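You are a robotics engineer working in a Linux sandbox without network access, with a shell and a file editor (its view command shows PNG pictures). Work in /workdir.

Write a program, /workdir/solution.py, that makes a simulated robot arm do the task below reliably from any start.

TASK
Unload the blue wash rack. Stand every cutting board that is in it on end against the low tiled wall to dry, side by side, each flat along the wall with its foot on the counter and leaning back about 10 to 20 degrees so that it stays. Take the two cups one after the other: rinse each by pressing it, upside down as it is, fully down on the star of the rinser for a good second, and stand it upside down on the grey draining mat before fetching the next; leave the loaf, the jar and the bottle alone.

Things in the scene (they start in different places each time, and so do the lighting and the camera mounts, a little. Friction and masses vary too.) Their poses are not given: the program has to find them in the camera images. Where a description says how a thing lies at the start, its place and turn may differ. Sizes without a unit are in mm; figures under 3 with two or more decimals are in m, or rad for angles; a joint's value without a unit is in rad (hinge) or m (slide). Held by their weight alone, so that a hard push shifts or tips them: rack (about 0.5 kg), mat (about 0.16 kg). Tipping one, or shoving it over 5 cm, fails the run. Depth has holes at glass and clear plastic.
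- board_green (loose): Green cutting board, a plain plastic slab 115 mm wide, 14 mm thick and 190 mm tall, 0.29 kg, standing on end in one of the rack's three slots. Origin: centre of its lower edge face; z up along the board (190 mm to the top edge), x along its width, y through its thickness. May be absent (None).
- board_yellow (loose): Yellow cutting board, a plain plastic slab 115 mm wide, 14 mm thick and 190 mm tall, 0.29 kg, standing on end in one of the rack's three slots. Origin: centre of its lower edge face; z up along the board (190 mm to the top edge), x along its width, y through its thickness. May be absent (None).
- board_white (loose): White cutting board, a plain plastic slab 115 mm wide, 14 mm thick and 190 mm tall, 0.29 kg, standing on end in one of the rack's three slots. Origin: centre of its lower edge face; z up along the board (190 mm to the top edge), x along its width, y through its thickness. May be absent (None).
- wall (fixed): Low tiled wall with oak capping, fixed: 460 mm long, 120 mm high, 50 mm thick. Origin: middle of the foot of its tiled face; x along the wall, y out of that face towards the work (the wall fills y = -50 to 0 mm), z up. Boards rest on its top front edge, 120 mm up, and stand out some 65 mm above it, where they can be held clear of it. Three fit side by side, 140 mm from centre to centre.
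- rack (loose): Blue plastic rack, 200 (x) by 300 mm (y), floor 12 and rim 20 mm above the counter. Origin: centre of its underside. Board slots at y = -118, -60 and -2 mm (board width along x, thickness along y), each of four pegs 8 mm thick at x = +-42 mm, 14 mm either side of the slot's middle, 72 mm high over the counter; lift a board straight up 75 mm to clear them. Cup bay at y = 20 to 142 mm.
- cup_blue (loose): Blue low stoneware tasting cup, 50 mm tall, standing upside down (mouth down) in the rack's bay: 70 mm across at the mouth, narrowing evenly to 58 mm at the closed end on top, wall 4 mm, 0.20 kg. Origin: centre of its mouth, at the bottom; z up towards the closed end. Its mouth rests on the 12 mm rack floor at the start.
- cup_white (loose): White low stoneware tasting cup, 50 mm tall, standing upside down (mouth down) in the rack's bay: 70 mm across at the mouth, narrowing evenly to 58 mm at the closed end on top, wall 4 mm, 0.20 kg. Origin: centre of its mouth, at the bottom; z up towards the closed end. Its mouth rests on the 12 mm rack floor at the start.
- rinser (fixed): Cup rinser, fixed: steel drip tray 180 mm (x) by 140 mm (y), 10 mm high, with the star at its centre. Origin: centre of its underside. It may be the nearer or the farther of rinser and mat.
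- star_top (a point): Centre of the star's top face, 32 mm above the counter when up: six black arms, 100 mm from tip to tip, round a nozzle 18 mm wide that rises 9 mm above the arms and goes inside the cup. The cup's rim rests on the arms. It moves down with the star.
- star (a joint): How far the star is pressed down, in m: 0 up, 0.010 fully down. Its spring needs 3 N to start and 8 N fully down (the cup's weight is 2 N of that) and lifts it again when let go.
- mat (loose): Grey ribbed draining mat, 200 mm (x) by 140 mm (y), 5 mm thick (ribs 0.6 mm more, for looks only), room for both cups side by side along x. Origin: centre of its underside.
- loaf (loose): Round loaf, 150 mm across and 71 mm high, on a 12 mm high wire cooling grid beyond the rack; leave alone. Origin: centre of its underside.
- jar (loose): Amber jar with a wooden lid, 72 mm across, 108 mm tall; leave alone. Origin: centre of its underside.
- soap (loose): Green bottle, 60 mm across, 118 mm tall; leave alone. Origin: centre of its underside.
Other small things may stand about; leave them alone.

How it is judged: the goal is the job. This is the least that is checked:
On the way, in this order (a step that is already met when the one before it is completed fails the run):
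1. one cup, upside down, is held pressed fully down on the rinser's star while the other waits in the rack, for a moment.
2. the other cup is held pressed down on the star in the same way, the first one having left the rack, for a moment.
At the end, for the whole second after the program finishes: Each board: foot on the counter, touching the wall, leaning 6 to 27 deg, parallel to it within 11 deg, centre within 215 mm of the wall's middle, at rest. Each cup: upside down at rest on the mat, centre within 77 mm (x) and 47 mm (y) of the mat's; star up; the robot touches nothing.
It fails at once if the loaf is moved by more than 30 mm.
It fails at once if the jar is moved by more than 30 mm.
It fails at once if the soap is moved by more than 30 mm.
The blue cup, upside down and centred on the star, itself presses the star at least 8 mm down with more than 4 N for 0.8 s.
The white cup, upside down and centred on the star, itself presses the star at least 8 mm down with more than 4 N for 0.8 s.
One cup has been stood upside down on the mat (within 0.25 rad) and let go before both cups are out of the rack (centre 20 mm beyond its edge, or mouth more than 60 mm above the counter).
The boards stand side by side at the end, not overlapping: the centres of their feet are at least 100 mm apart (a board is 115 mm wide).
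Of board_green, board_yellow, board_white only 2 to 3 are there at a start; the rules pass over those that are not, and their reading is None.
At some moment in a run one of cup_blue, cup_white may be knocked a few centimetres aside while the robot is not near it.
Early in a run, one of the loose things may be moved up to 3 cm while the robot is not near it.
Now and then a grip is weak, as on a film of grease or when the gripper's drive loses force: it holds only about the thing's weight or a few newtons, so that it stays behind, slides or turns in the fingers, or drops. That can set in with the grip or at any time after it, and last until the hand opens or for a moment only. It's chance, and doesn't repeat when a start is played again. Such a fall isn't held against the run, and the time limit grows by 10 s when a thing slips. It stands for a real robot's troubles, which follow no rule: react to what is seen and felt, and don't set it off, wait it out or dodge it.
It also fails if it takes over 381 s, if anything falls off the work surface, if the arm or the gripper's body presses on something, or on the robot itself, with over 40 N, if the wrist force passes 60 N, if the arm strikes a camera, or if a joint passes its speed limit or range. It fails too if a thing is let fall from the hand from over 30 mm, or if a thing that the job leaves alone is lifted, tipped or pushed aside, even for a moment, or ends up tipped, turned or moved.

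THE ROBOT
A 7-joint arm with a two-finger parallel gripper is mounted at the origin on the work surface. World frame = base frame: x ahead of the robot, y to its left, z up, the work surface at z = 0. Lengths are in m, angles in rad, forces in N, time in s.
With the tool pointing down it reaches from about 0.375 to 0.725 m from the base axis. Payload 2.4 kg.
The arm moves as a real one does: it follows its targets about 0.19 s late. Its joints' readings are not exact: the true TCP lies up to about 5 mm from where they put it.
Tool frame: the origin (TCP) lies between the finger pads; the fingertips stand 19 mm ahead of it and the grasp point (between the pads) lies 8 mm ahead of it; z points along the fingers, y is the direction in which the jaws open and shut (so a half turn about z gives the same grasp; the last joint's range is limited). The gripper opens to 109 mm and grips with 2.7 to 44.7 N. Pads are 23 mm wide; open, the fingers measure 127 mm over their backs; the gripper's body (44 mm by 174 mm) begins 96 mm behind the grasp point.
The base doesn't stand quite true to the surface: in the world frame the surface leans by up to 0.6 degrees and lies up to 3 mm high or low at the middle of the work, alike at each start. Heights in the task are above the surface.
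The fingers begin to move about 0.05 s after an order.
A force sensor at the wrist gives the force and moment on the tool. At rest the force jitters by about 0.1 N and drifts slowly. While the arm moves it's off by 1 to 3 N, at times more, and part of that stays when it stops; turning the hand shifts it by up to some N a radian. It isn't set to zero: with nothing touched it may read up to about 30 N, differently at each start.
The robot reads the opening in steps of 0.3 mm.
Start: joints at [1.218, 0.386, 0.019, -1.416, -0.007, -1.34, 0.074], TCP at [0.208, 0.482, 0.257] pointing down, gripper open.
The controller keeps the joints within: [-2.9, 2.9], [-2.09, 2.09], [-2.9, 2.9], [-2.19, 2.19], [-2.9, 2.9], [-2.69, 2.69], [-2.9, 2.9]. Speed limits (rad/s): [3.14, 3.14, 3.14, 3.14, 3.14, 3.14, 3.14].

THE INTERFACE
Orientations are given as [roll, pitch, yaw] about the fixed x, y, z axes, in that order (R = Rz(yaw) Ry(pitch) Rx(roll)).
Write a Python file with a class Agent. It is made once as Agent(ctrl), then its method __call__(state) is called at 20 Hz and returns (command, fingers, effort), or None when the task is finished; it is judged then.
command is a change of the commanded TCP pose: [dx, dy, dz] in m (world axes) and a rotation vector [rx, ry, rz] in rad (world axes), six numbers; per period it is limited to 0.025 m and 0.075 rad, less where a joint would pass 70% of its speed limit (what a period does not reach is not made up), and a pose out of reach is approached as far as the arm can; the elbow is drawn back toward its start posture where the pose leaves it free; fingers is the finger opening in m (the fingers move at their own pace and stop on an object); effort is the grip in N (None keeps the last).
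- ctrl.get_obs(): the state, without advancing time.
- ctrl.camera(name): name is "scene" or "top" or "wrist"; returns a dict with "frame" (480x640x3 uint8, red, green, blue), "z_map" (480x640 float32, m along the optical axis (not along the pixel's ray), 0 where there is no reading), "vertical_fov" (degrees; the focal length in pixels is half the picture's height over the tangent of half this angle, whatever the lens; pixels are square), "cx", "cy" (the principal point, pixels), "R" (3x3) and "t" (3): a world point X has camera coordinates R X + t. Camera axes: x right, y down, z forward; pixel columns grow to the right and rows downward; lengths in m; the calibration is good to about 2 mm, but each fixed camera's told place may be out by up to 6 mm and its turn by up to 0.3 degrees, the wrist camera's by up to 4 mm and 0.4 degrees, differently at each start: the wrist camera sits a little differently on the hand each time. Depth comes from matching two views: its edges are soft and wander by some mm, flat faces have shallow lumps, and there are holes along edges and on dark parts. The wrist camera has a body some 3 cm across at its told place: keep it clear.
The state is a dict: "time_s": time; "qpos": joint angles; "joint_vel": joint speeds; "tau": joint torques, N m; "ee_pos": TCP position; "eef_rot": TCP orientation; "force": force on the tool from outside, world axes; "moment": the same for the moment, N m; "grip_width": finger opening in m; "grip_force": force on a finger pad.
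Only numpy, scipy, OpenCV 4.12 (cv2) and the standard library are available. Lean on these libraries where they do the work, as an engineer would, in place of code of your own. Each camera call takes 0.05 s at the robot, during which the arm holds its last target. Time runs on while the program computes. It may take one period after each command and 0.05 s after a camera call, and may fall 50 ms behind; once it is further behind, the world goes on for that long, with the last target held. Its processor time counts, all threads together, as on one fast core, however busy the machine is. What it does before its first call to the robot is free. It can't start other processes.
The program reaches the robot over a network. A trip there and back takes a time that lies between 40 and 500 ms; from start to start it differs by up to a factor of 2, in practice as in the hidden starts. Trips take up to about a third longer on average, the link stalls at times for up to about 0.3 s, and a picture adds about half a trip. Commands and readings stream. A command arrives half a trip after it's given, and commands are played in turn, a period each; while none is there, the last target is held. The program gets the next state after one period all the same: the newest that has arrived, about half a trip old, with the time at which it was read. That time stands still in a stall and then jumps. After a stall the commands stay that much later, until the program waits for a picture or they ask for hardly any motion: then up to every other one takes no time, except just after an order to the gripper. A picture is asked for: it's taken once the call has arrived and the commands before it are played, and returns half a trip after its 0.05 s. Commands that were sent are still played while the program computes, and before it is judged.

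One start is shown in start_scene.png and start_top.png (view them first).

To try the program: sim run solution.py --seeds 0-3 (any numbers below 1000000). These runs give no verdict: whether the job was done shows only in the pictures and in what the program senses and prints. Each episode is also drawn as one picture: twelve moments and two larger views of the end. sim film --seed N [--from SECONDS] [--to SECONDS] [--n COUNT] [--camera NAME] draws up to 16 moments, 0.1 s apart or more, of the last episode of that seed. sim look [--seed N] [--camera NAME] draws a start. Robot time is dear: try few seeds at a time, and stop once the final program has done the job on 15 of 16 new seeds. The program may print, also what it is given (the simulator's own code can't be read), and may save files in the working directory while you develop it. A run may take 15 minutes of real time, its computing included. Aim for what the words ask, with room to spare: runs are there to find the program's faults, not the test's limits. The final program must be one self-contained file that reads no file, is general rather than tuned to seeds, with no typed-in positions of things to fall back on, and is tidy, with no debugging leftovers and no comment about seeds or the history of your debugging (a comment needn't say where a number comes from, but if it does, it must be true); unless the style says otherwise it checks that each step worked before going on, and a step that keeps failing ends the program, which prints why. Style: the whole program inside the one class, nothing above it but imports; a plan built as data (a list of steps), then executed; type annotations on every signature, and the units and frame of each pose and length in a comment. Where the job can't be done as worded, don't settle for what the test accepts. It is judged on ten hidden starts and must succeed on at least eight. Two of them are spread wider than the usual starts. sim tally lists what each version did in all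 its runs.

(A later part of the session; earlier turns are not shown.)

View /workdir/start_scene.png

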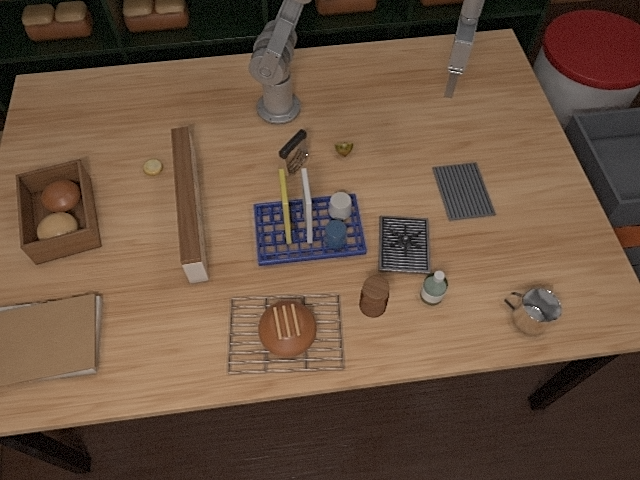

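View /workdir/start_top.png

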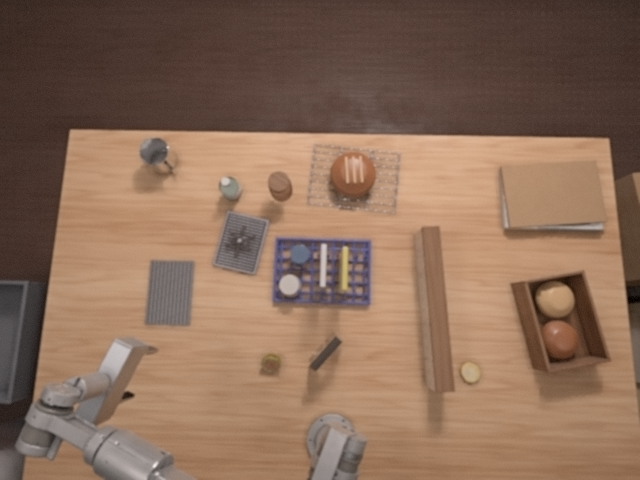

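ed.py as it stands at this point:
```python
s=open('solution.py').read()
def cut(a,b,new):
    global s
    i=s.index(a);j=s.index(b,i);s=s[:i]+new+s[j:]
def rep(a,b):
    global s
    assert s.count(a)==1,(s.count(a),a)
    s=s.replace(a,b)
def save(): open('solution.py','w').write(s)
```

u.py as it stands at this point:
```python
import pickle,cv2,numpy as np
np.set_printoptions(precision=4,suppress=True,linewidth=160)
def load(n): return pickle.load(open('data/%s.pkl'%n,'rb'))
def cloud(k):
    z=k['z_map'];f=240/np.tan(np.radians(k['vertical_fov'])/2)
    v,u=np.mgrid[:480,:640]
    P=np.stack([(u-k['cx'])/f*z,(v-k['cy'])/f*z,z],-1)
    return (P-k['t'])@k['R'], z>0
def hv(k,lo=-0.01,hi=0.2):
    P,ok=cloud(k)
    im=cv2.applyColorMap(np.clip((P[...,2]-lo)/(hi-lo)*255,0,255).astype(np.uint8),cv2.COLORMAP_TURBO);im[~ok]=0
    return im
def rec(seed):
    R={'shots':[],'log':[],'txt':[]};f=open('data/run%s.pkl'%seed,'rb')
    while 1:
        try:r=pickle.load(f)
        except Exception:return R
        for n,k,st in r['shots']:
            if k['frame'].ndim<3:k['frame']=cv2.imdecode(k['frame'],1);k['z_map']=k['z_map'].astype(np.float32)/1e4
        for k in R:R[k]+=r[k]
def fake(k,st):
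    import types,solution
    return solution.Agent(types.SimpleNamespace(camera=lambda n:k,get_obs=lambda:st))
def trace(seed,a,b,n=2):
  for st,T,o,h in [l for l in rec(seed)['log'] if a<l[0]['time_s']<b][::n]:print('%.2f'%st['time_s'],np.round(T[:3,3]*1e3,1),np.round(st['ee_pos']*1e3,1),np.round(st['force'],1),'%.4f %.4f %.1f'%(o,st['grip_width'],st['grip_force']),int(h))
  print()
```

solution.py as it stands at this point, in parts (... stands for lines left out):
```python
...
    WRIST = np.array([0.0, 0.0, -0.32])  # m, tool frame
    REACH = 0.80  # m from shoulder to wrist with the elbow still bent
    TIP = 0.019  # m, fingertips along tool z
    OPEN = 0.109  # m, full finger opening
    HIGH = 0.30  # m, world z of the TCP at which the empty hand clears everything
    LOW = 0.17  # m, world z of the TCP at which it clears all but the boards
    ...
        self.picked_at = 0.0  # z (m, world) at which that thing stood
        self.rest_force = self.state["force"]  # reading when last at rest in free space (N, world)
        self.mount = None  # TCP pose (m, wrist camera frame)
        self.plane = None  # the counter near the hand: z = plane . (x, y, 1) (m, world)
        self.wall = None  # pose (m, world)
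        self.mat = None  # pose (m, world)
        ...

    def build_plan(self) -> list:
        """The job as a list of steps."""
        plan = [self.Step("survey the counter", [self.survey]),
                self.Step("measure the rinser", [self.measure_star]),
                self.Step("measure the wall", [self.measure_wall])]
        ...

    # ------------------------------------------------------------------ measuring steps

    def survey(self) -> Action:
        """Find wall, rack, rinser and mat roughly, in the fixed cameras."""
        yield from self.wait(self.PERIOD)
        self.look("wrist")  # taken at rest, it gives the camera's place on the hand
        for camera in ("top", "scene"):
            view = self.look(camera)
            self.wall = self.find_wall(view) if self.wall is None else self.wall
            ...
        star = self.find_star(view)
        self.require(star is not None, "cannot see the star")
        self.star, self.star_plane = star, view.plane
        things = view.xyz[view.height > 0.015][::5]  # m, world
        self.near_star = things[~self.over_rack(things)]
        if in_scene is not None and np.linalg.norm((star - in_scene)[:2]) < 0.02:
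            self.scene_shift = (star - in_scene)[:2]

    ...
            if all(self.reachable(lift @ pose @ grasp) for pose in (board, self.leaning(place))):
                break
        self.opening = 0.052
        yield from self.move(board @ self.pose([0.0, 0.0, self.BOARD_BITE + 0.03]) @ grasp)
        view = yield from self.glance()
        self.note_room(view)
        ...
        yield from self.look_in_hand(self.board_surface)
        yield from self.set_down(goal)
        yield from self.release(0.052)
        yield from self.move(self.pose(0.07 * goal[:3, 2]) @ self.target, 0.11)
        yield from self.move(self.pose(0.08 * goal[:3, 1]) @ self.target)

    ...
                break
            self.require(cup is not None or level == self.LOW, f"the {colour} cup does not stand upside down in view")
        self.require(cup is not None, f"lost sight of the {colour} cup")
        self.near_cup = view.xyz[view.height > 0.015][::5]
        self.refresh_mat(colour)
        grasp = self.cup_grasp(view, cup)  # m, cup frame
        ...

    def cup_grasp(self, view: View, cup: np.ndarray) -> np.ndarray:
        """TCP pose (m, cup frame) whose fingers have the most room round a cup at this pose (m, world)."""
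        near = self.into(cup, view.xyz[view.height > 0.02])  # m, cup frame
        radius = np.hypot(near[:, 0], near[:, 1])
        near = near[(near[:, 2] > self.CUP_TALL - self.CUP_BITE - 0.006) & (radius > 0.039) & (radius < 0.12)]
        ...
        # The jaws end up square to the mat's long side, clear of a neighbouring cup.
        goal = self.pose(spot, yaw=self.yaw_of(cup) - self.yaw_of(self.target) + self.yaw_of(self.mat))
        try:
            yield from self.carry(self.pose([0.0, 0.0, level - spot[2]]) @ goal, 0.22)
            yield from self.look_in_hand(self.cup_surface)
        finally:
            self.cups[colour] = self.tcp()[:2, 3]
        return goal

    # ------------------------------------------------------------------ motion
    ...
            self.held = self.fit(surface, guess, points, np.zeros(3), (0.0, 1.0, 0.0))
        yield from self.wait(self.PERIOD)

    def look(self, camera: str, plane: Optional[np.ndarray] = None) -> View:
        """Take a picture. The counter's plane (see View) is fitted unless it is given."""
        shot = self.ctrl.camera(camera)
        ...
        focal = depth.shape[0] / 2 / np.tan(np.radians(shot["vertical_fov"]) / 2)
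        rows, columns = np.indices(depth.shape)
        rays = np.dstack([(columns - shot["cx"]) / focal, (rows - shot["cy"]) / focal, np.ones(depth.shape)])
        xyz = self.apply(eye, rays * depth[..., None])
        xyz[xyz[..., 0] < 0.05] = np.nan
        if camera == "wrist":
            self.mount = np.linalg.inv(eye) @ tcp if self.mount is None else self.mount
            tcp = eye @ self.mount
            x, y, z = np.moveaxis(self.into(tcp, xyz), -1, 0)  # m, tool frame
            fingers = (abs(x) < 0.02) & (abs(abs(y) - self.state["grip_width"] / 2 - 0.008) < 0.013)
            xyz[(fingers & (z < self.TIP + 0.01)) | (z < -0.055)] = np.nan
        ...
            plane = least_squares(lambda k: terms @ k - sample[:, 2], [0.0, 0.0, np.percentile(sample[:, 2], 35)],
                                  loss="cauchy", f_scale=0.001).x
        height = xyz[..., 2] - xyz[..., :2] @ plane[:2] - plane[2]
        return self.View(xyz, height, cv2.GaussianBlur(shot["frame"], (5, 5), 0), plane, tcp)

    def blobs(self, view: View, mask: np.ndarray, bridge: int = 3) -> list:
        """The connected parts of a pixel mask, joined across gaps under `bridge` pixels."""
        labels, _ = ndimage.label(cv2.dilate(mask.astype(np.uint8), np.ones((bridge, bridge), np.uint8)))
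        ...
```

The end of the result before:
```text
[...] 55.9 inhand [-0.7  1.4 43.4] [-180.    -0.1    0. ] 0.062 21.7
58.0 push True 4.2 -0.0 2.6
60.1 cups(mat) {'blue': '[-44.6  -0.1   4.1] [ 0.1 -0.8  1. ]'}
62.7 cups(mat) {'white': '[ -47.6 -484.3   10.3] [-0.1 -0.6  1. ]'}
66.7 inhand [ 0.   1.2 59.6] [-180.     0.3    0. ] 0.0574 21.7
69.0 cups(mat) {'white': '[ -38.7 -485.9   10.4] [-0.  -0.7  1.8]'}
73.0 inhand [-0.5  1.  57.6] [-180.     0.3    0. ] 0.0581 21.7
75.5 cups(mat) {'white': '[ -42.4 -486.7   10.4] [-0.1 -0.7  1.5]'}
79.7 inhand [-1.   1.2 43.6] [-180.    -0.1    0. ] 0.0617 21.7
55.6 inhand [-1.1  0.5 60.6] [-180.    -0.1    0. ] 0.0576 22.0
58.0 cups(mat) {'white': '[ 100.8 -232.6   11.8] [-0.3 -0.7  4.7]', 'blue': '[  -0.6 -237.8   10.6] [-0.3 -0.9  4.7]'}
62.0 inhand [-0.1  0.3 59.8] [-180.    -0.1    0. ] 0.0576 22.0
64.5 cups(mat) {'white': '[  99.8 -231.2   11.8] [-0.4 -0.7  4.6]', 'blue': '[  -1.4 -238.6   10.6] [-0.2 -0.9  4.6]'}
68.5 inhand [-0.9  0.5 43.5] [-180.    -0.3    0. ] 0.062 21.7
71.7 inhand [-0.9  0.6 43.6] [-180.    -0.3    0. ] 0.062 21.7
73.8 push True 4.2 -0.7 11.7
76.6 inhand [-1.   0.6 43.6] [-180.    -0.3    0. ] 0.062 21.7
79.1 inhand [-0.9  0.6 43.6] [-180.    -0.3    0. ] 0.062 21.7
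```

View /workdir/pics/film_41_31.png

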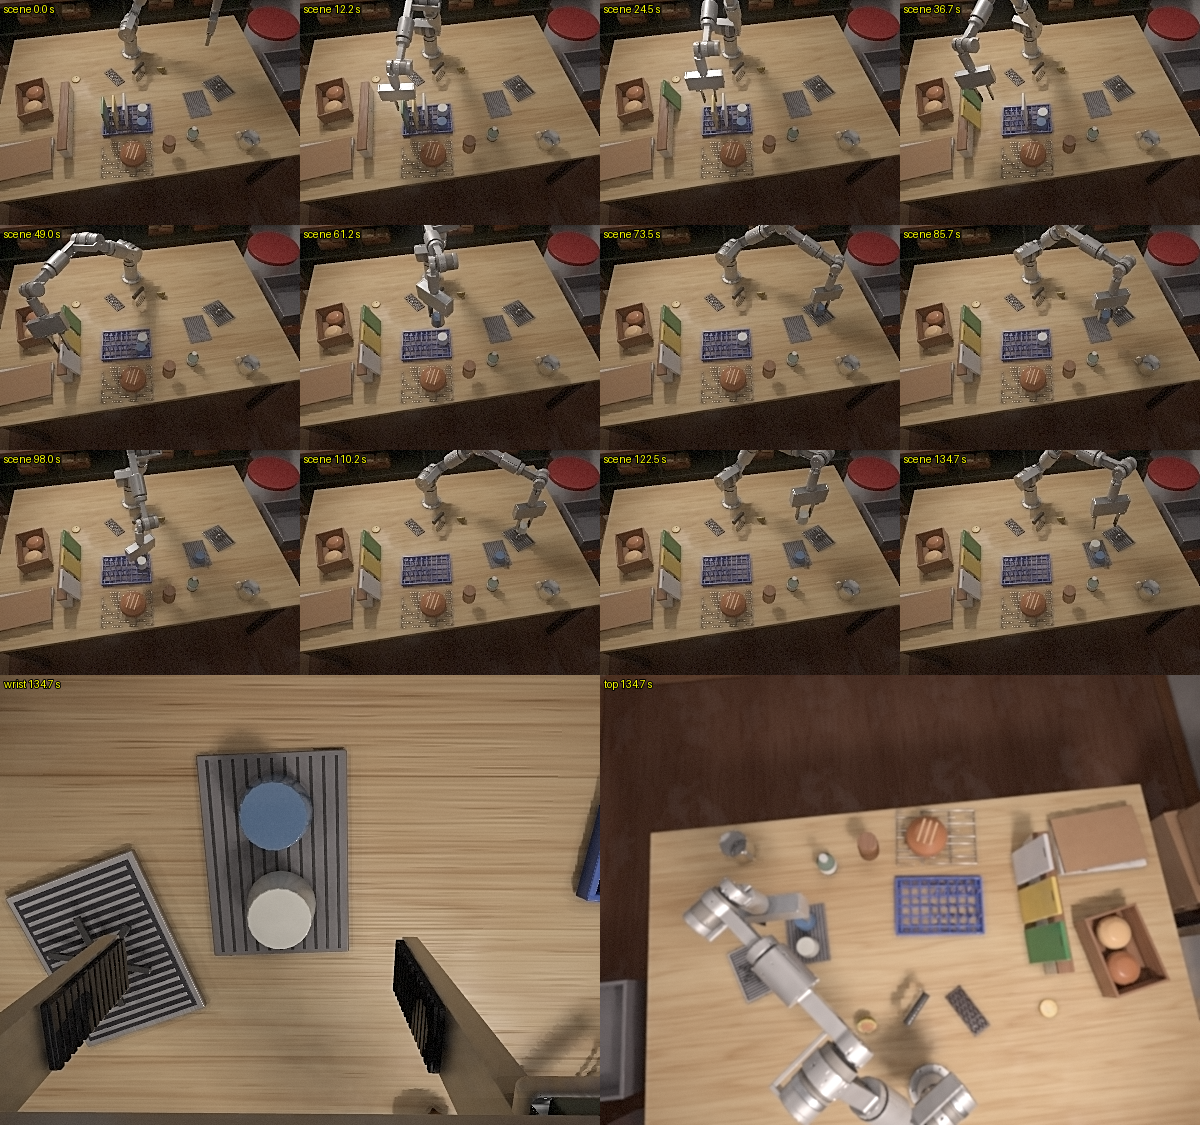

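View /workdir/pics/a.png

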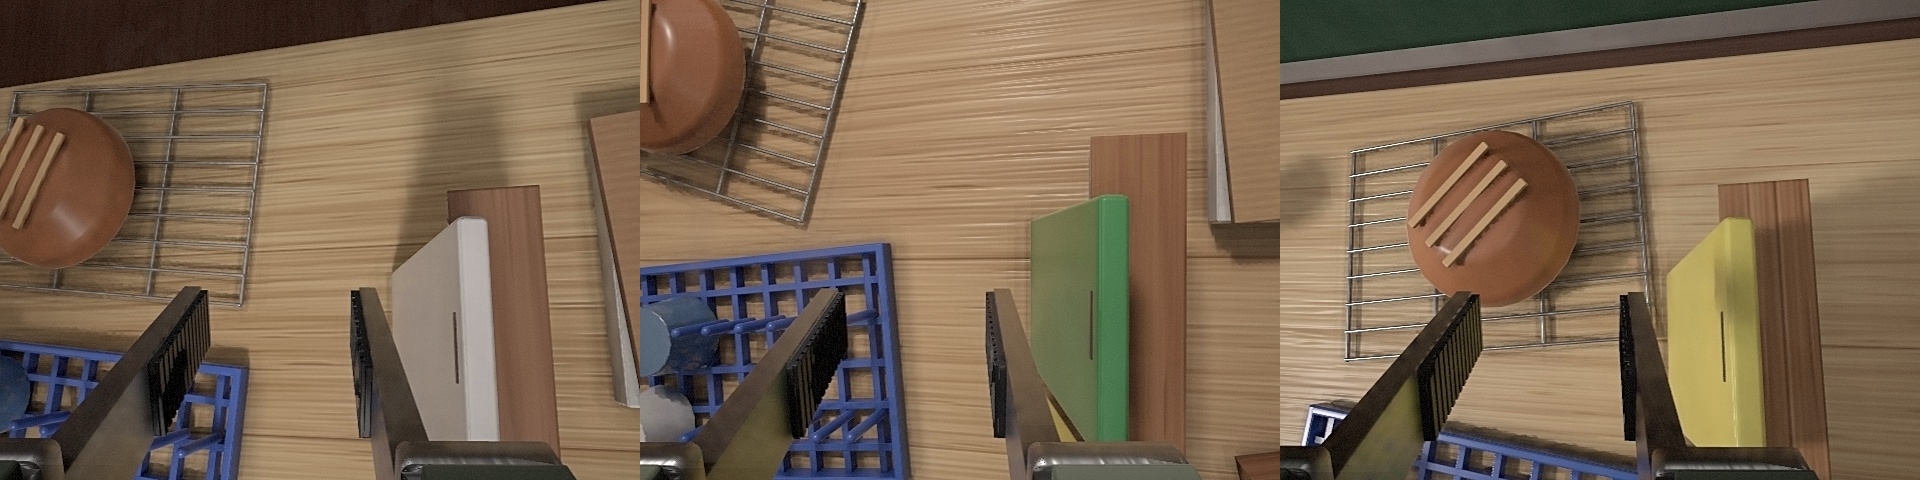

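```bash
cd /workdir; cp solution.py v4.py; python3 - <<'E'
from ed import *
rep('''        self.look("wrist")  # taken at rest, it gives the camera's place on the hand
''','')
rep('''        plan = [self.Step("survey''','''        plan = [self.Step("calibrate the wrist camera", [self.calibrate]),
                self.Step("survey''')
rep('''    def survey(''','''    def calibrate(self) -> Action:
        """At rest, see where the wrist camera puts the open fingers, and so how far off its told place is."""
        yield from self.wait(self.PERIOD)
        eye, xyz, _ = self.capture("wrist")
        self.mount = np.linalg.inv(eye) @ self.tcp()
        x, y, z = self.into(self.tcp(), xyz.reshape(-1, 3)).T  # m, tool frame
        pads = [(abs(x) < 0.03) & (abs(y - side * self.OPEN / 2) < 0.025) & (abs(z) < 0.02) for side in (-1, 1)]
        self.require(all(np.count_nonzero(pad) > 200 for pad in pads), "cannot see the fingers")
        self.mount_error = np.mean([[np.percentile(x[pad], 95) - self.PAD_WIDTH / 2, np.median(y[pad]), 0.0]
                                    for pad in pads], axis=0)

    def survey(''')
rep('''    OPEN = 0.109''','''    PAD_WIDTH = 0.023  # m, along tool x
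    OPEN = 0.109''')
rep('''        self.plane = None''','''        self.mount_error = None  # how far the wrist camera misplaces things (m, tool frame)
        self.plane = None''')
cut('    def look(self','        eye[:3] =','''    def capture(self, camera: str) -> tuple:
        """Take a picture: the camera's told pose (m, world), its points (m, world) and its colours."""
        shot = self.ctrl.camera(camera)
        self.state = self.ctrl.get_obs()
        eye = np.eye(4)
''')
cut('        xyz = self.apply(eye, rays','            x, y, z = np.moveaxis','''        return eye, self.apply(eye, rays * depth[..., None]), cv2.GaussianBlur(shot["frame"], (5, 5), 0)

    def look(self, camera: str, plane: Optional[np.ndarray] = None) -> View:
        """A view of what is ahead of the base. The counter's `plane` (see View) is fitted unless given."""
        eye, xyz, rgb = self.capture(camera)
        xyz[xyz[..., 0] < 0.05] = np.nan
        tcp = self.tcp()  # m, world
        if camera == "wrist":
            tcp = eye @ self.mount
            xyz -= tcp[:3, :3] @ self.mount_error
''')
rep('height, cv2.GaussianBlur(shot["frame"], (5, 5), 0), plane, tcp)','height, rgb, plane, tcp)')
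rep("things = view.xyz[view.height > 0.015][::5]","things = self.obstacles(view)[::5]")
rep("self.near_cup = view.xyz[view.height > 0.015][::5]","self.near_cup = self.obstacles(view)[::5]")
rep("view.xyz[view.height > 0.02])","self.obstacles(view))")
rep('''    def blobs(''','''    def obstacles(self, view: View) -> np.ndarray:
        """Points (m, world) of what stands on the counter, up to a little over the bottle's height."""
        return view.xyz[ndimage.binary_opening((view.height > 0.015) & (view.height < 0.128))]

    def blobs(''')
rep("[:2]) < 0.02:","[:2]) < 0.03:")
rep("self.move(board @ self.pose([0.0, 0.0, self.BOARD_BITE + 0.03]) @ grasp)","self.move(board @ grasp @ self.pose([0.0, 0.0, -(self.BOARD_BITE + 0.03) / np.cos(tilt)]))")
rep("self.move(self.pose(0.07 * goal[:3, 2]) @ self.target, 0.11)","self.move(self.target @ self.pose([0.0, 0.0, 0.07 / (self.target[:3, 2] @ goal[:3, 2])]), 0.11)")
rep('''@ goal, 0.22)
''','''@ goal, 0.22)
            if level - spot[2] > self.CUP_BITE + 0.01:
                yield from self.wait(0.1)
                yield from self.carry(self.pose([0.0, 0.0, self.CUP_BITE]) @ goal, 0.08)
''')
rep("TRIES = 5","TRIES = 6")
save()
from u import *
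for s in [8,9,10,11,*range(16,24),*range(30,38)]:
    R=rec(s);n,k,st=R['shots'][0];a=fake(k,st);list(a.calibrate());print(s,a.mount_error*1e3,[t for t in R['txt'] if 'inhand' in t][0][:34])
E
cat solution.py; awk 'length>120' solution.py
```

```text
8 [-0.6737  1.0467  0.    ] 15.7 inhand [ -1.    0.1 168.1] [-
9 [0.4406 3.5698 0.    ] 13.1 inhand [ -1.6   3.1 168.3] [-
10 [-2.1012  0.0364  0.    ] 14.6 inhand [ -2.2  -1.4 168.1] [-
11 [-2.8608  3.6604  0.    ] 12.0 inhand [ -0.9   2.7 168. ] [-
16 [-1.5977  1.8076  0.    ] 15.9 inhand [ -1.2   0.7 168.6] [-
17 [2.8429 1.4949 0.    ] 13.5 inhand [ -1.3   1.  168.5] [-
18 [-1.8729  2.4839  0.    ] 13.2 inhand [ -1.    2.3 168. ] [-
19 [-0.6134  0.9966  0.    ] 12.9 inhand [ -1.3  -0.6 168.2] [-
20 [0.2012 1.9846 0.    ] 13.0 inhand [ -0.7   1.6 168.1] [-
21 [1.6667 2.3042 0.    ] 14.0 inhand [ -1.8   1.6 168.2] [-
22 [-1.1253  2.6509  0.    ] 13.8 inhand [ -1.7   2.  168.3] [-
23 [-0.5656  2.4561  0.    ] 13.3 inhand [ -1.    2.  168.3] [-
30 [-1.725   2.4452  0.    ] 14.3 inhand [ -2.2   1.5 168. ] [-
31 [2.1969 4.8968 0.    ] 14.0 inhand [ -1.5   5.9 167.8] [-
32 [0.6723 1.5527 0.    ] 14.1 inhand [ -1.1   1.1 168.1] [-
33 [4.0507 2.4463 0.    ] 12.8 inhand [ -1.3   1.6 168.1] [-
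34 [-2.285   0.9762  0.    ] 13.2 inhand [ -2.    0.1 167.8] [-
35 [-2.1525  2.7379  0.    ] 12.4 inhand [ -2.    2.1 167.9] [-
36 [1.0438 3.7829 0.    ] 14.0 inhand [ -1.7   3.  168.3] [-
37 [-0.5653  1.286   0.    ] 13.5 inhand [ -2.3   0.4 168. ] [-
from functools import partial
from typing import Any, Callable, Generator, NamedTuple, Optional

import cv2
import numpy as np
from scipy import ndimage
from scipy.optimize import least_squares
from scipy.spatial import cKDTree
from scipy.spatial.transform import Rotation


class Agent:
    """Unloads the wash rack: boards against the wall, cups over the rinser onto the mat.

    Lengths are in m, angles in rad, forces in N and times in s. A pose is a 4x4 matrix.
    Poses and points are in the world frame unless a comment names another one.
    A "height" is measured from the counter, which is not quite the plane z = 0.
    Board, cup, wall and mat frames are those of the task description.
    """

    Action = Generator[tuple, None, Any]  # yields one robot command per period

    class StepFailed(Exception):
        """A step did not have the effect it should have."""

    class Step(NamedTuple):
        name: str
        actions: list  # callables that each return an Action

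    class View(NamedTuple):
        xyz: np.ndarray  # per pixel: point (m, world), NaN where unreliable
        height: np.ndarray  # per pixel: height (m)
        rgb: np.ndarray  # per pixel: smoothed colour
        plane: np.ndarray  # the counter: z = plane . (x, y, 1) (m, world)
        tcp: np.ndarray  # TCP pose when the picture was taken (m, world)

    class Blob(NamedTuple):
        points: np.ndarray  # m, world
        heights: np.ndarray  # m
        centre: np.ndarray  # x, y of the enclosing rectangle (m, world)
        length: float  # m
        width: float  # m
        yaw: float  # of the long side (rad, world), within a quarter turn of x

    # Robot
    PERIOD = 0.05  # s
    LAG = 0.8  # s from a command to the reading that shows it, on a slow link
    SHOULDER = np.array([0.0, 0.0, 0.226])  # m, world
    WRIST = np.array([0.0, 0.0, -0.32])  # m, tool frame
    REACH = 0.80  # m from shoulder to wrist with the elbow still bent
    TIP = 0.019  # m, fingertips along tool z
    PAD_WIDTH = 0.023  # m, along tool x
    OPEN = 0.109  # m, full finger opening
    HIGH = 0.30  # m, world z of the TCP at which the empty hand clears everything
    LOW = 0.17  # m, world z of the TCP at which it clears all but the boards
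    GRIP = 22.0  # N

    # Things
    BOARD = np.array([0.115, 0.014, 0.190])  # m, size in the board frame
    WALL = np.array([0.460, 0.050, 0.120])  # m, size in the wall frame
    PEG_HEIGHT = 0.072  # m
    CUP_TALL, CUP_MOUTH, CUP_END = 0.050, 0.035, 0.029  # m: length and the two radii
    STAR_HEIGHT, STAR_TRAVEL = 0.032, 0.010  # m
    MAT_HEIGHT = 0.005  # m

    # Choices
    BOARD_BITE = 0.042  # m, fingertips below a board's top edge
    CUP_BITE = 0.027  # m, fingertips below a cup's closed end
    WALL_PLACES = (-0.137, 0.0, 0.137)  # m, x in the wall frame
    PRESS_FORCE = 11.0  # N, more than the star's spring can push back with
    RINSE_TIME = 1.2  # s
    TRIES = 6  # per step

    def __init__(self, ctrl: Any) -> None:
        self.ctrl = ctrl
        self.state = ctrl.get_obs()
        self.target = self.tcp()  # commanded TCP pose (m, world)
        self.opening = self.OPEN  # commanded finger opening (m)
        self.held = None  # pose of the thing in the hand (m, tool frame)
        self.empty_below = 0.0  # finger opening (m) under which that thing is gone
        self.picked_at = 0.0  # z (m, world) at which that thing stood
        self.rest_force = self.state["force"]  # reading when last at rest in free space (N, world)
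        self.mount = None  # TCP pose (m, wrist camera frame)
        self.mount_error = None  # how far the wrist camera misplaces things (m, tool frame)
        self.plane = None  # the counter near the hand: z = plane . (x, y, 1) (m, world)
        self.wall = None  # pose (m, world)
        self.mat = None  # pose (m, world)
        self.rack = None  # rough pose of its middle, x along its long side (m, world)
        self.star = None  # centre of the star's top face (m, world)
        self.scene_shift = np.zeros(2)  # x, y (m, world) from scene camera to wrist camera readings
        self.room = dict.fromkeys(self.WALL_PLACES, np.inf)  # free counter in front (m, wall frame y)
        self.boards = []  # poses (m, world) of the boards known to wait in the rack
        self.taken = set()  # wall places at which a board leans
        self.board_count = 2  # at least
        self.board_out = False  # whether a board has left the rack and was not yet seen to lean
        self.cups = {}  # colour -> x, y (m, world) where last known
        self.rinsed = set()  # colours of the cups that were pressed on the star
        self.drained = set()  # colours of the cups that were stood on the mat
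        self.star_plane = None  # the counter about rinser and mat, like `plane` (m, world)
        self.near_star = None  # points (m, world) of what stands about the rinser, outside the rack
        self.near_cup = None  # points (m, world) of what stands about the cup last fetched
        self.script = self.execute(self.build_plan())

    def __call__(self, state: dict) -> Optional[tuple]:
        self.state = state
        return next(self.script, None)

    # ------------------------------------------------------------------ plan

    def build_plan(self) -> list:
        """The job as a list of steps."""
        plan = [self.Step("calibrate the wrist camera", [self.calibrate]),
                self.Step("survey the counter", [self.survey]),
                self.Step("measure the rinser", [self.measure_star]),
                self.Step("measure the wall", [self.measure_wall])]
        for number in (1, 2, 3):
            plan.append(self.Step(f"stand board {number} against the wall",
                                  [partial(self.fetch_board, number), self.lean_board, self.check_board]))
        plan.append(self.Step("check that only the cups are left in the rack", [self.check_rack]))
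        for colour in ("blue", "white"):
            plan.append(self.Step(f"rinse the {colour} cup and stand it on the mat", [
                partial(action, colour) for action in (self.fetch_cup, self.rinse_cup, self.drain_cup)]))
        for colour in ("white", "blue"):
            plan.append(self.Step(f"make sure that the {colour} cup is still on the mat", [
                partial(action, colour) for action in (self.check_cup, self.fetch_cup, self.drain_cup)]))
        return plan

    def execute(self, plan: list) -> Action:
        """Run the steps. A failed action is repeated; with an empty hand its step starts again.

        An action that returns True has found that its step has nothing left to do.
        """
        for step in plan:
            index = failures = 0
            while index < len(step.actions):
                try:
                    if (yield from step.actions[index]()):
                        break
                    index += 1
                except self.StepFailed as why:
                    failures += 1
                    print(f"{self.state['time_s']:.1f} s, {step.name}: {why}")
                    if failures == self.TRIES:
                        print(f"Stopped: could not {step.name} in {failures} tries.")
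                        return
                    self.boards = []  # they may have moved
                    if self.held is None:
                        index = 0
        print("Done: the boards lean on the wall and both cups are rinsed and on the mat.")

    def require(self, condition: Any, why: str) -> None:
        if not condition:
            raise self.StepFailed(why)

    # ------------------------------------------------------------------ measuring steps

    def calibrate(self) -> Action:
        """At rest, see where the wrist camera puts the open fingers, and so how far off its told place is."""
        yield from self.wait(self.PERIOD)
        eye, xyz, _ = self.capture("wrist")
        self.mount = np.linalg.inv(eye) @ self.tcp()
        x, y, z = self.into(self.tcp(), xyz.reshape(-1, 3)).T  # m, tool frame
        pads = [(abs(x) < 0.03) & (abs(y - side * self.OPEN / 2) < 0.025) & (abs(z) < 0.02) for side in (-1, 1)]
        self.require(all(np.count_nonzero(pad) > 200 for pad in pads), "cannot see the fingers")
        self.mount_error = np.mean([[np.percentile(x[pad], 95) - self.PAD_WIDTH / 2, np.median(y[pad]), 0.0]
                                    for pad in pads], axis=0)

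    def survey(self) -> Action:
        """Find wall, rack, rinser and mat roughly, in the fixed cameras."""
        yield from self.wait(self.PERIOD)
        for camera in ("top", "scene"):
            view = self.look(camera)
            self.wall = self.find_wall(view) if self.wall is None else self.wall
            self.rack = self.find_rack(view) if self.rack is None else self.rack
            if self.rack is not None:
                self.star = self.find_star(view) if self.star is None else self.star
                self.mat = self.find_mat(view) if self.mat is None else self.mat
            missing = [name for name in ("wall", "rack", "star", "mat") if getattr(self, name) is None]
            if not missing:
                return
        raise self.StepFailed(f"cannot see: {', '.join(missing)}")

    def measure_wall(self) -> Action:
        """Fit the tiled face in a wrist view and see how much counter is free in front of it."""
        view = yield from self.look_at_wall(0.0)
        local = self.into(self.wall, view.xyz)  # m, wall frame
        face = local[(abs(local[..., 0]) < 0.21) & (abs(local[..., 1]) < 0.02) & (abs(view.height - 0.07) < 0.035)]
        self.require(len(face) > 1000, "cannot see the wall's face")
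        offset, slope = least_squares(lambda k: k[0] + k[1] * face[::5, 0] - face[::5, 1],
                                      [np.median(face[:, 1]), 0.0], loss="cauchy", f_scale=0.002).x
        self.wall = self.wall @ self.pose([0.0, offset, 0.0], yaw=np.arctan(slope))
        self.wall[2, 3] = view.plane @ [*self.wall[:2, 3], 1.0]
        self.wall = self.wall @ self.pose(pitch=-view.plane[:2] @ self.wall[:2, 0])
        self.note_room(view)

    def note_room(self, view: View) -> None:
        """Note from a wrist view how near to the wall anything low, such as the rack's rim, comes."""
        clutter = self.into(self.wall, view.xyz[abs(view.height - 0.017) < 0.007])  # m, wall frame
        for place in self.WALL_PLACES:
            ahead = np.sort(clutter[(abs(clutter[:, 0] - place) < 0.062) & (clutter[:, 1] > 0.02), 1])
            if len(ahead) > 40:
                self.room[place] = min(self.room[place], ahead[40])

    def measure_star(self) -> Action:
        """Find the star in a wrist view; it also ties the scene camera to the wrist camera."""
        in_scene = self.find_star(self.look("scene"))
        view = yield from self.look_over(self.star[:2], self.HIGH)
        star = self.find_star(view)
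        self.require(star is not None, "cannot see the star")
        self.star, self.star_plane = star, view.plane
        things = self.obstacles(view)[::5]  # m, world
        self.near_star = things[~self.over_rack(things)]
        if in_scene is not None and np.linalg.norm((star - in_scene)[:2]) < 0.03:
            self.scene_shift = (star - in_scene)[:2]

    def measure_rack(self) -> Action:
        """Find the cups, and the boards that are not yet at the wall, nearest to it first."""
        view = yield from self.look_over(self.rack[:2, 3] - [0.04, 0.03], self.HIGH)
        self.note_cups(view)
        waiting = [board for board in self.find_boards(view) if not self.at_taken_place(board)]
        self.boards = sorted(waiting, key=lambda board: self.into(self.wall, board[:3, 3])[1])
        self.board_count = max(self.board_count, len(self.taken) + len(self.boards))

    def check_rack(self) -> Action:
        """See that no board is left."""
        yield from self.measure_rack()
        self.require(not self.boards, "a board is still in the rack")

    def note_cups(self, view: View) -> dict:
        """Colour -> pose (m, world) of the cups standing in a wrist view; their places are remembered."""
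        cups = self.find_cups(view)
        self.cups.update({colour: cup[:2, 3] for colour, cup in cups.items()})
        return cups

    # ------------------------------------------------------------------ board steps

    def fetch_board(self, number: int) -> Action:
        """Unless `number` boards, or all, lean on the wall: grip the next and lift it half out of its slot."""
        yield from self.put_back()
        if self.board_out:
            yield from self.find_stray_board()
        if len(self.taken) < number and not self.boards:
            yield from self.measure_rack()
        if len(self.taken) >= min(number, self.board_count):
            return True
        self.require(self.boards, "a board is missing, or lies where it cannot be gripped")
        board, place = self.boards.pop(0), self.next_place()

        # The hand is tilted in the board's plane as far as reach demands.
        lift = self.pose([0.0, 0.0, self.PEG_HEIGHT + 0.02])  # m, world
        for tilt in np.radians(np.arange(0, 40, 5)):
            grasp = self.pose([0.0, 0.0, self.BOARD[2] - self.BOARD_BITE + self.TIP], np.pi, -tilt)  # m, board frame
            if all(self.reachable(lift @ pose @ grasp) for pose in (board, self.leaning(place))):
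                break
        self.opening = 0.052
        yield from self.move(board @ grasp @ self.pose([0.0, 0.0, -(self.BOARD_BITE + 0.03) / np.cos(tilt)]))
        view = yield from self.glance()
        self.note_room(view)
        seen = [pose for pose in self.find_boards(view) if self.distance(pose @ grasp, board @ grasp) < 0.025]
        self.require(seen, "the board is no longer where it was")
< truncated lines 281-601 >
...    yield from self.move(self.pose([0.0, 0.0, -drop]) @ self.target, 0.04)
            yield from self.release(self.state["grip_width"] + 0.024)

    def release(self, opening: float) -> Action:
        """Open the fingers gently to `opening` (m)."""
        self.held = None
        self.opening = self.state["grip_width"]
        yield from self.ramp_fingers(min(opening, self.OPEN))

    def ramp_fingers(self, opening: float) -> Action:
        """Bring the commanded finger opening to `opening` (m) by 3 mm a period."""
        for value in np.linspace(self.opening, opening, 2 + int(abs(opening - self.opening) / 0.003))[1:]:
            self.opening = float(value)
            yield from self.command(self.target)

    def reachable(self, tcp: np.ndarray) -> bool:
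        """Whether the arm can take this TCP pose (m, world) without straightening."""
        return bool(np.linalg.norm(self.apply(tcp, self.WRIST) - self.SHOULDER) < self.REACH)

    # ------------------------------------------------------------------ vision

    def look_over(self, spot: np.ndarray, level: float) -> Action:
        """Take the empty hand to `spot` (x, y) at z = `level` (m, world) and return the wrist view."""
        goal = self.pose([*spot, level], roll=np.pi)  # m, world
        while not self.reachable(goal):
            goal[:2, 3] *= 0.99
        climb = level - 0.05 - self.target[2, 3]  # m
        while climb > 0 and not self.reachable(self.pose([0.0, 0.0, climb]) @ self.target):
            climb -= 0.005
        yield from self.rise(climb, 0.2)
        self.opening = self.OPEN
        yield from self.move(goal)
        view = yield from self.glance(refit=level == self.HIGH)
        self.plane = view.plane
        return view

    def look_at_wall(self, place: float) -> Action:
        """Return a wrist view of the wall's front about `place` (m, wall frame x)."""
        return (yield from self.look_over(self.apply(self.wall, [place, 0.13, 0.0])[:2], self.HIGH))

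    def glance(self, refit: bool = False) -> Action:
        """Let the arm arrive and return the wrist view; `refit` the counter's plane in it if asked."""
        yield from self.wait(0.25)
        view = self.look("wrist", None if refit else self.plane)
        if self.distance(view.tcp, self.target) > 0.008:
            yield from self.settle()
            if self.distance(self.tcp(), self.target) > 0.005:
                self.target = self.tcp()  # the controller has dropped part of a command
        self.rest_force = self.state["force"]
        return view

    def look_in_hand(self, surface: Callable) -> Action:
        """See how the held thing lies between the fingers."""
        view = yield from self.glance()
        points = self.into(view.tcp, view.xyz[::2, ::2].reshape(-1, 3))  # m, tool frame
        x, y, z = points.T
        between = (abs(x) < 0.07) & (abs(y) < self.state["grip_width"] / 2 + 0.004) & (z < self.TIP + 0.015)
        sample = points[between & (abs(y) < 0.005)]
        sample = sample[::1 + len(sample) // 200]

        # Flat pads let a thing slide out and turn about the tool's y axis only.
        guess, best = self.held, 0.0
        for turn in np.radians(np.arange(-40, 41, 5)):
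            turned = self.pose(pitch=turn) @ self.held
            for slide in np.arange(-0.015, 0.046, 0.003):
                fits = abs(surface(self.into(turned, sample - [0.0, 0.0, slide]))) < 0.002
                score = np.count_nonzero(fits) * (1 - 0.2 * abs(turn) - abs(slide))
                if score > best:
                    guess, best = self.pose([0.0, 0.0, slide]) @ turned, score
        points = points[between & (abs(surface(self.into(guess, points))) < 0.007)]
        if len(points) > 50:
            self.held = self.fit(surface, guess, points, np.zeros(3), (0.0, 1.0, 0.0))
        yield from self.wait(self.PERIOD)

    def capture(self, camera: str) -> tuple:
        """Take a picture: the camera's told pose (m, world), its points (m, world) and its colours."""
        shot = self.ctrl.camera(camera)
        self.state = self.ctrl.get_obs()
        eye = np.eye(4)
        eye[:3] = shot["R"].T @ np.c_[np.eye(3), -shot["t"]]
        depth = cv2.medianBlur(shot["z_map"], 3)  # m, camera frame
        window = np.ones((3, 3), np.uint8)
        depth[cv2.morphologyEx(depth, cv2.MORPH_GRADIENT, window) >= 0.025 * depth] = np.nan
        focal = depth.shape[0] / 2 / np.tan(np.radians(shot["vertical_fov"]) / 2)
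        rows, columns = np.indices(depth.shape)
        rays = np.dstack([(columns - shot["cx"]) / focal, (rows - shot["cy"]) / focal, np.ones(depth.shape)])
        return eye, self.apply(eye, rays * depth[..., None]), cv2.GaussianBlur(shot["frame"], (5, 5), 0)

    def look(self, camera: str, plane: Optional[np.ndarray] = None) -> View:
        """A view of what is ahead of the base. The counter's `plane` (see View) is fitted unless given."""
        eye, xyz, rgb = self.capture(camera)
        xyz[xyz[..., 0] < 0.05] = np.nan
        tcp = self.tcp()  # m, world
        if camera == "wrist":
            tcp = eye @ self.mount
            xyz -= tcp[:3, :3] @ self.mount_error
            x, y, z = np.moveaxis(self.into(tcp, xyz), -1, 0)  # m, tool frame
            fingers = (abs(x) < 0.02) & (abs(abs(y) - self.state["grip_width"] / 2 - 0.008) < 0.013)
            xyz[(fingers & (z < self.TIP + 0.01)) | (z < -0.055)] = np.nan
        if plane is None:
            sample = xyz[::6, ::6][abs(xyz[::6, ::6, 2]) < 0.025]
            self.require(len(sample) > 200, "cannot see the counter")
            terms = np.c_[sample[:, :2], np.ones(len(sample))]
            plane = least_squares(lambda k: terms @ k - sample[:, 2], [0.0, 0.0, np.percentile(sample[:, 2], 35)],
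                                  loss="cauchy", f_scale=0.001).x
        height = xyz[..., 2] - xyz[..., :2] @ plane[:2] - plane[2]
        return self.View(xyz, height, rgb, plane, tcp)

    def obstacles(self, view: View) -> np.ndarray:
        """Points (m, world) of what stands on the counter, up to a little over the bottle's height."""
        return view.xyz[ndimage.binary_opening((view.height > 0.015) & (view.height < 0.128))]

    def blobs(self, view: View, mask: np.ndarray, bridge: int = 3) -> list:
        """The connected parts of a pixel mask, joined across gaps under `bridge` pixels."""
        labels, _ = ndimage.label(cv2.dilate(mask.astype(np.uint8), np.ones((bridge, bridge), np.uint8)))
        mask = mask & np.isfinite(view.height)
        labels, xyz, height = labels[mask], view.xyz[mask], view.height[mask]
        found = []
        for label in np.flatnonzero(np.bincount(labels) > 100):
            part = labels == label
            centre, (length, width), angle = cv2.minAreaRect(xyz[part, :2].astype(np.float32))
            if length < width:
                length, width, angle = width, length, angle + 90
            found.append(self.Blob(xyz[part], height[part], np.array(centre), length, width,
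                                   np.radians((angle + 90) % 180 - 90)))
        return found

    def find_wall(self, view: View) -> Optional[np.ndarray]:
        """Wall pose (m, world), from its capping."""
        for blob in self.blobs(view, abs(view.height - self.WALL[2]) < 0.012, 1):
            if abs(blob.length - self.WALL[0]) < 0.04 and 0.035 < blob.width < 0.08:
                middle = self.pose([*blob.centre, 0.0], yaw=blob.yaw)
                return middle @ self.pose([0.0, self.WALL[1] / 2, 0.0])
        return None

    def find_rack(self, view: View) -> Optional[np.ndarray]:
        """Rough pose (m, world) of the rack, which is the largest low blue thing."""
        red, green, blue = cv2.split(view.rgb.astype(np.float32))
        bluish = (blue > 0.95 * red) & (blue > 1.15 * green) & (abs(view.height - 0.02) < 0.02)
        parts = [blob for blob in self.blobs(view, bluish, 21) if blob.length > 0.17]
        if not parts:
            return None
        rack = max(parts, key=lambda blob: blob.length * blob.width)
        return self.pose([*rack.centre, 0.0], yaw=rack.yaw)

    def over_rack(self, points: np.ndarray) -> np.ndarray:
        """Which of these points (m, world) lie within the rack's outline."""
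        return np.all(abs(self.into(self.rack, points)[..., :2]) < [0.155, 0.105], axis=-1)

    def find_trays(self, view: View, ceiling: float) -> list:
        """Grey or raised blobs of about the mat's or the rinser's size, under the height `ceiling` (m)."""
        grey = cv2.cvtColor(view.rgb, cv2.COLOR_RGB2HSV)[..., 1] < 55
        mask = (grey | (view.height > 0.009)) & ~self.over_rack(view.xyz)
        mask = ndimage.binary_opening(cv2.medianBlur(mask.astype(np.uint8), 3), np.ones((7, 7)))
        return [blob for blob in self.blobs(view, mask & (view.height > -0.008) & (view.height < ceiling), 3)
                if 0.16 < blob.length < 0.225 and 0.12 < blob.width < 0.165]

    def find_mat(self, view: View) -> Optional[np.ndarray]:
        """Mat pose (m, world)."""
        for blob in self.find_trays(view, 0.018):
            if blob.length > 0.185 and abs(np.median(blob.heights) - self.MAT_HEIGHT) < 0.003:
                return self.pose([*blob.centre, view.plane @ [*blob.centre, 1.0]], yaw=blob.yaw)
        return None

    def find_star(self, view: View) -> Optional[np.ndarray]:
        """Centre of the star's top face (m, world)."""
        for blob in self.find_trays(view, 0.05):
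            off_centre = np.linalg.norm(view.xyz[..., :2] - blob.centre, axis=-1)  # m
            arms = view.xyz[(off_centre < 0.06) & (abs(view.height - self.STAR_HEIGHT - 0.003) < 0.01)]
            taller = np.count_nonzero((off_centre < 0.07) & (view.height > self.STAR_HEIGHT + 0.02))
            if 0.008 < np.median(blob.heights) < 0.017 and len(arms) > 30 and taller < 0.1 * len(arms):
                centre = arms[:, :2].mean(axis=0)
                return np.array([*centre, view.plane @ [*centre, 1.0] + self.STAR_HEIGHT])
        return None

    def find_boards(self, view: View) -> list:
        """Poses (m, world) of the boards that stand on end, in a wrist view."""
        boards = []
        for blob in self.blobs(view, (view.height > self.WALL[2] + 0.01) & (view.height < 0.225), 1):
            top = blob.points[blob.heights > np.percentile(blob.heights, 98) - 0.007]
            centre, (length, width), angle = cv2.minAreaRect(top[:, :2].astype(np.float32))
            if length < width:
                length, width, angle = width, length, angle + 90
            if 0.07 < length < 0.135 and width < 0.03:
                edge = np.array([*centre, np.median(top[:, 2])])  # middle of the top edge (m, world)
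                guess = self.pose(edge - [0.0, 0.0, self.BOARD[2]], yaw=np.radians((angle + 90) % 180 - 90))
                boards.append(self.fit(self.board_surface, guess, blob.points, edge, (1.0, 1.0, 1.0)))
        return boards

    def find_cups(self, view: View) -> dict:
        """Colour -> pose (m, world) of the cups that stand upside down, in a wrist view."""
        smooth = cv2.GaussianBlur(view.xyz.astype(np.float32), (7, 7), 2.0)
        normal = np.cross(np.gradient(smooth, axis=0), np.gradient(smooth, axis=1))
        level = abs(normal[..., 2]) > 0.75 * np.linalg.norm(normal, axis=-1)
        cups = {}
        for blob in self.blobs(view, level & (view.height > 0.04) & (view.height < 0.10), 1):
            if 0.042 < blob.width and blob.length < 0.068:
                end = np.array([*blob.centre, np.median(blob.points[:, 2])])  # m, world
                off_end = np.linalg.norm(view.xyz - end, axis=-1)  # m
                red, _, blue = view.rgb[off_end < 0.03].sum(axis=0)
                points = view.xyz[off_end < 0.042]
                cup = self.fit(self.cup_surface, self.pose(end - [0.0, 0.0, self.CUP_TALL]), points, end,
                               (1.0, 1.0, 0.0))
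                if blue > 0.72 * red and np.percentile(abs(self.cup_surface(self.into(cup, points))), 70) < 0.0025:
                    cups["blue" if blue > 1.02 * red else "white"] = cup
        return cups

    def fit(self, surface: Callable, guess: np.ndarray, points: np.ndarray, pivot: np.ndarray,
            axes: tuple) -> np.ndarray:
        """The pose near `guess` that lays a thing's surface on `points`.

        It may turn about `pivot` round the flagged `axes`. All are in m and in one frame, as is the result.
        """
        points = points[::1 + len(points) // 1200]

        def moved(change: np.ndarray) -> np.ndarray:
            return self.pose(pivot + change[:3], *(change[3:] * axes)) @ self.pose(-pivot) @ guess

        def misfit(change: np.ndarray) -> np.ndarray:
            return np.r_[surface(self.into(moved(change), points)), 0.3 * change[:3], 0.02 * change[3:]]

        return moved(least_squares(misfit, np.zeros(6), loss="soft_l1", f_scale=0.001, max_nfev=30,
                                   x_scale=[0.01] * 3 + [0.2] * 3).x)

    def board_surface(self, points: np.ndarray) -> np.ndarray:
        """Signed distance (m) of points (m, board frame) from the board's surface."""
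        return (abs(points - [0.0, 0.0, self.BOARD[2] / 2]) - self.BOARD / 2).max(axis=1)

    def cup_surface(self, points: np.ndarray) -> np.ndarray:
        """Signed distance (m) of points (m, cup frame) from the cup's side and closed end."""
        radius = self.CUP_MOUTH + (self.CUP_END - self.CUP_MOUTH) * points[:, 2] / self.CUP_TALL
        return np.maximum(np.hypot(points[:, 0], points[:, 1]) - radius, points[:, 2] - self.CUP_TALL)

    # ------------------------------------------------------------------ geometry

    @staticmethod
    def pose(position: Any = (0.0, 0.0, 0.0), roll: float = 0.0, pitch: float = 0.0, yaw: float = 0.0) -> np.ndarray:
        """A pose from a position (m) and fixed-axis angles (rad), all in the same frame."""
        matrix = np.eye(4)
        matrix[:3, :3] = Rotation.from_euler("xyz", [roll, pitch, yaw]).as_matrix()
        matrix[:3, 3] = position
        return matrix

    @staticmethod
    def apply(pose: np.ndarray, points: Any) -> np.ndarray:
        """Points (m) from the pose's own frame into the frame that the pose is given in."""
        return np.asarray(points) @ pose[:3, :3].T + pose[:3, 3]

    @staticmethod
    def into(pose: np.ndarray, points: np.ndarray) -> np.ndarray:
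        """Points (m) from the frame that the pose is given in into its own frame."""
        return (points - pose[:3, 3]) @ pose[:3, :3]

    @staticmethod
    def distance(first: np.ndarray, second: np.ndarray) -> float:
        """Distance (m) between the origins of two poses in the same frame."""
        return float(np.linalg.norm(first[:3, 3] - second[:3, 3]))

    @staticmethod
    def yaw_of(pose: np.ndarray) -> float:
        """Heading (rad) of the pose's x axis in the frame that it is given in."""
        return float(np.arctan2(pose[1, 0], pose[0, 0]))
```

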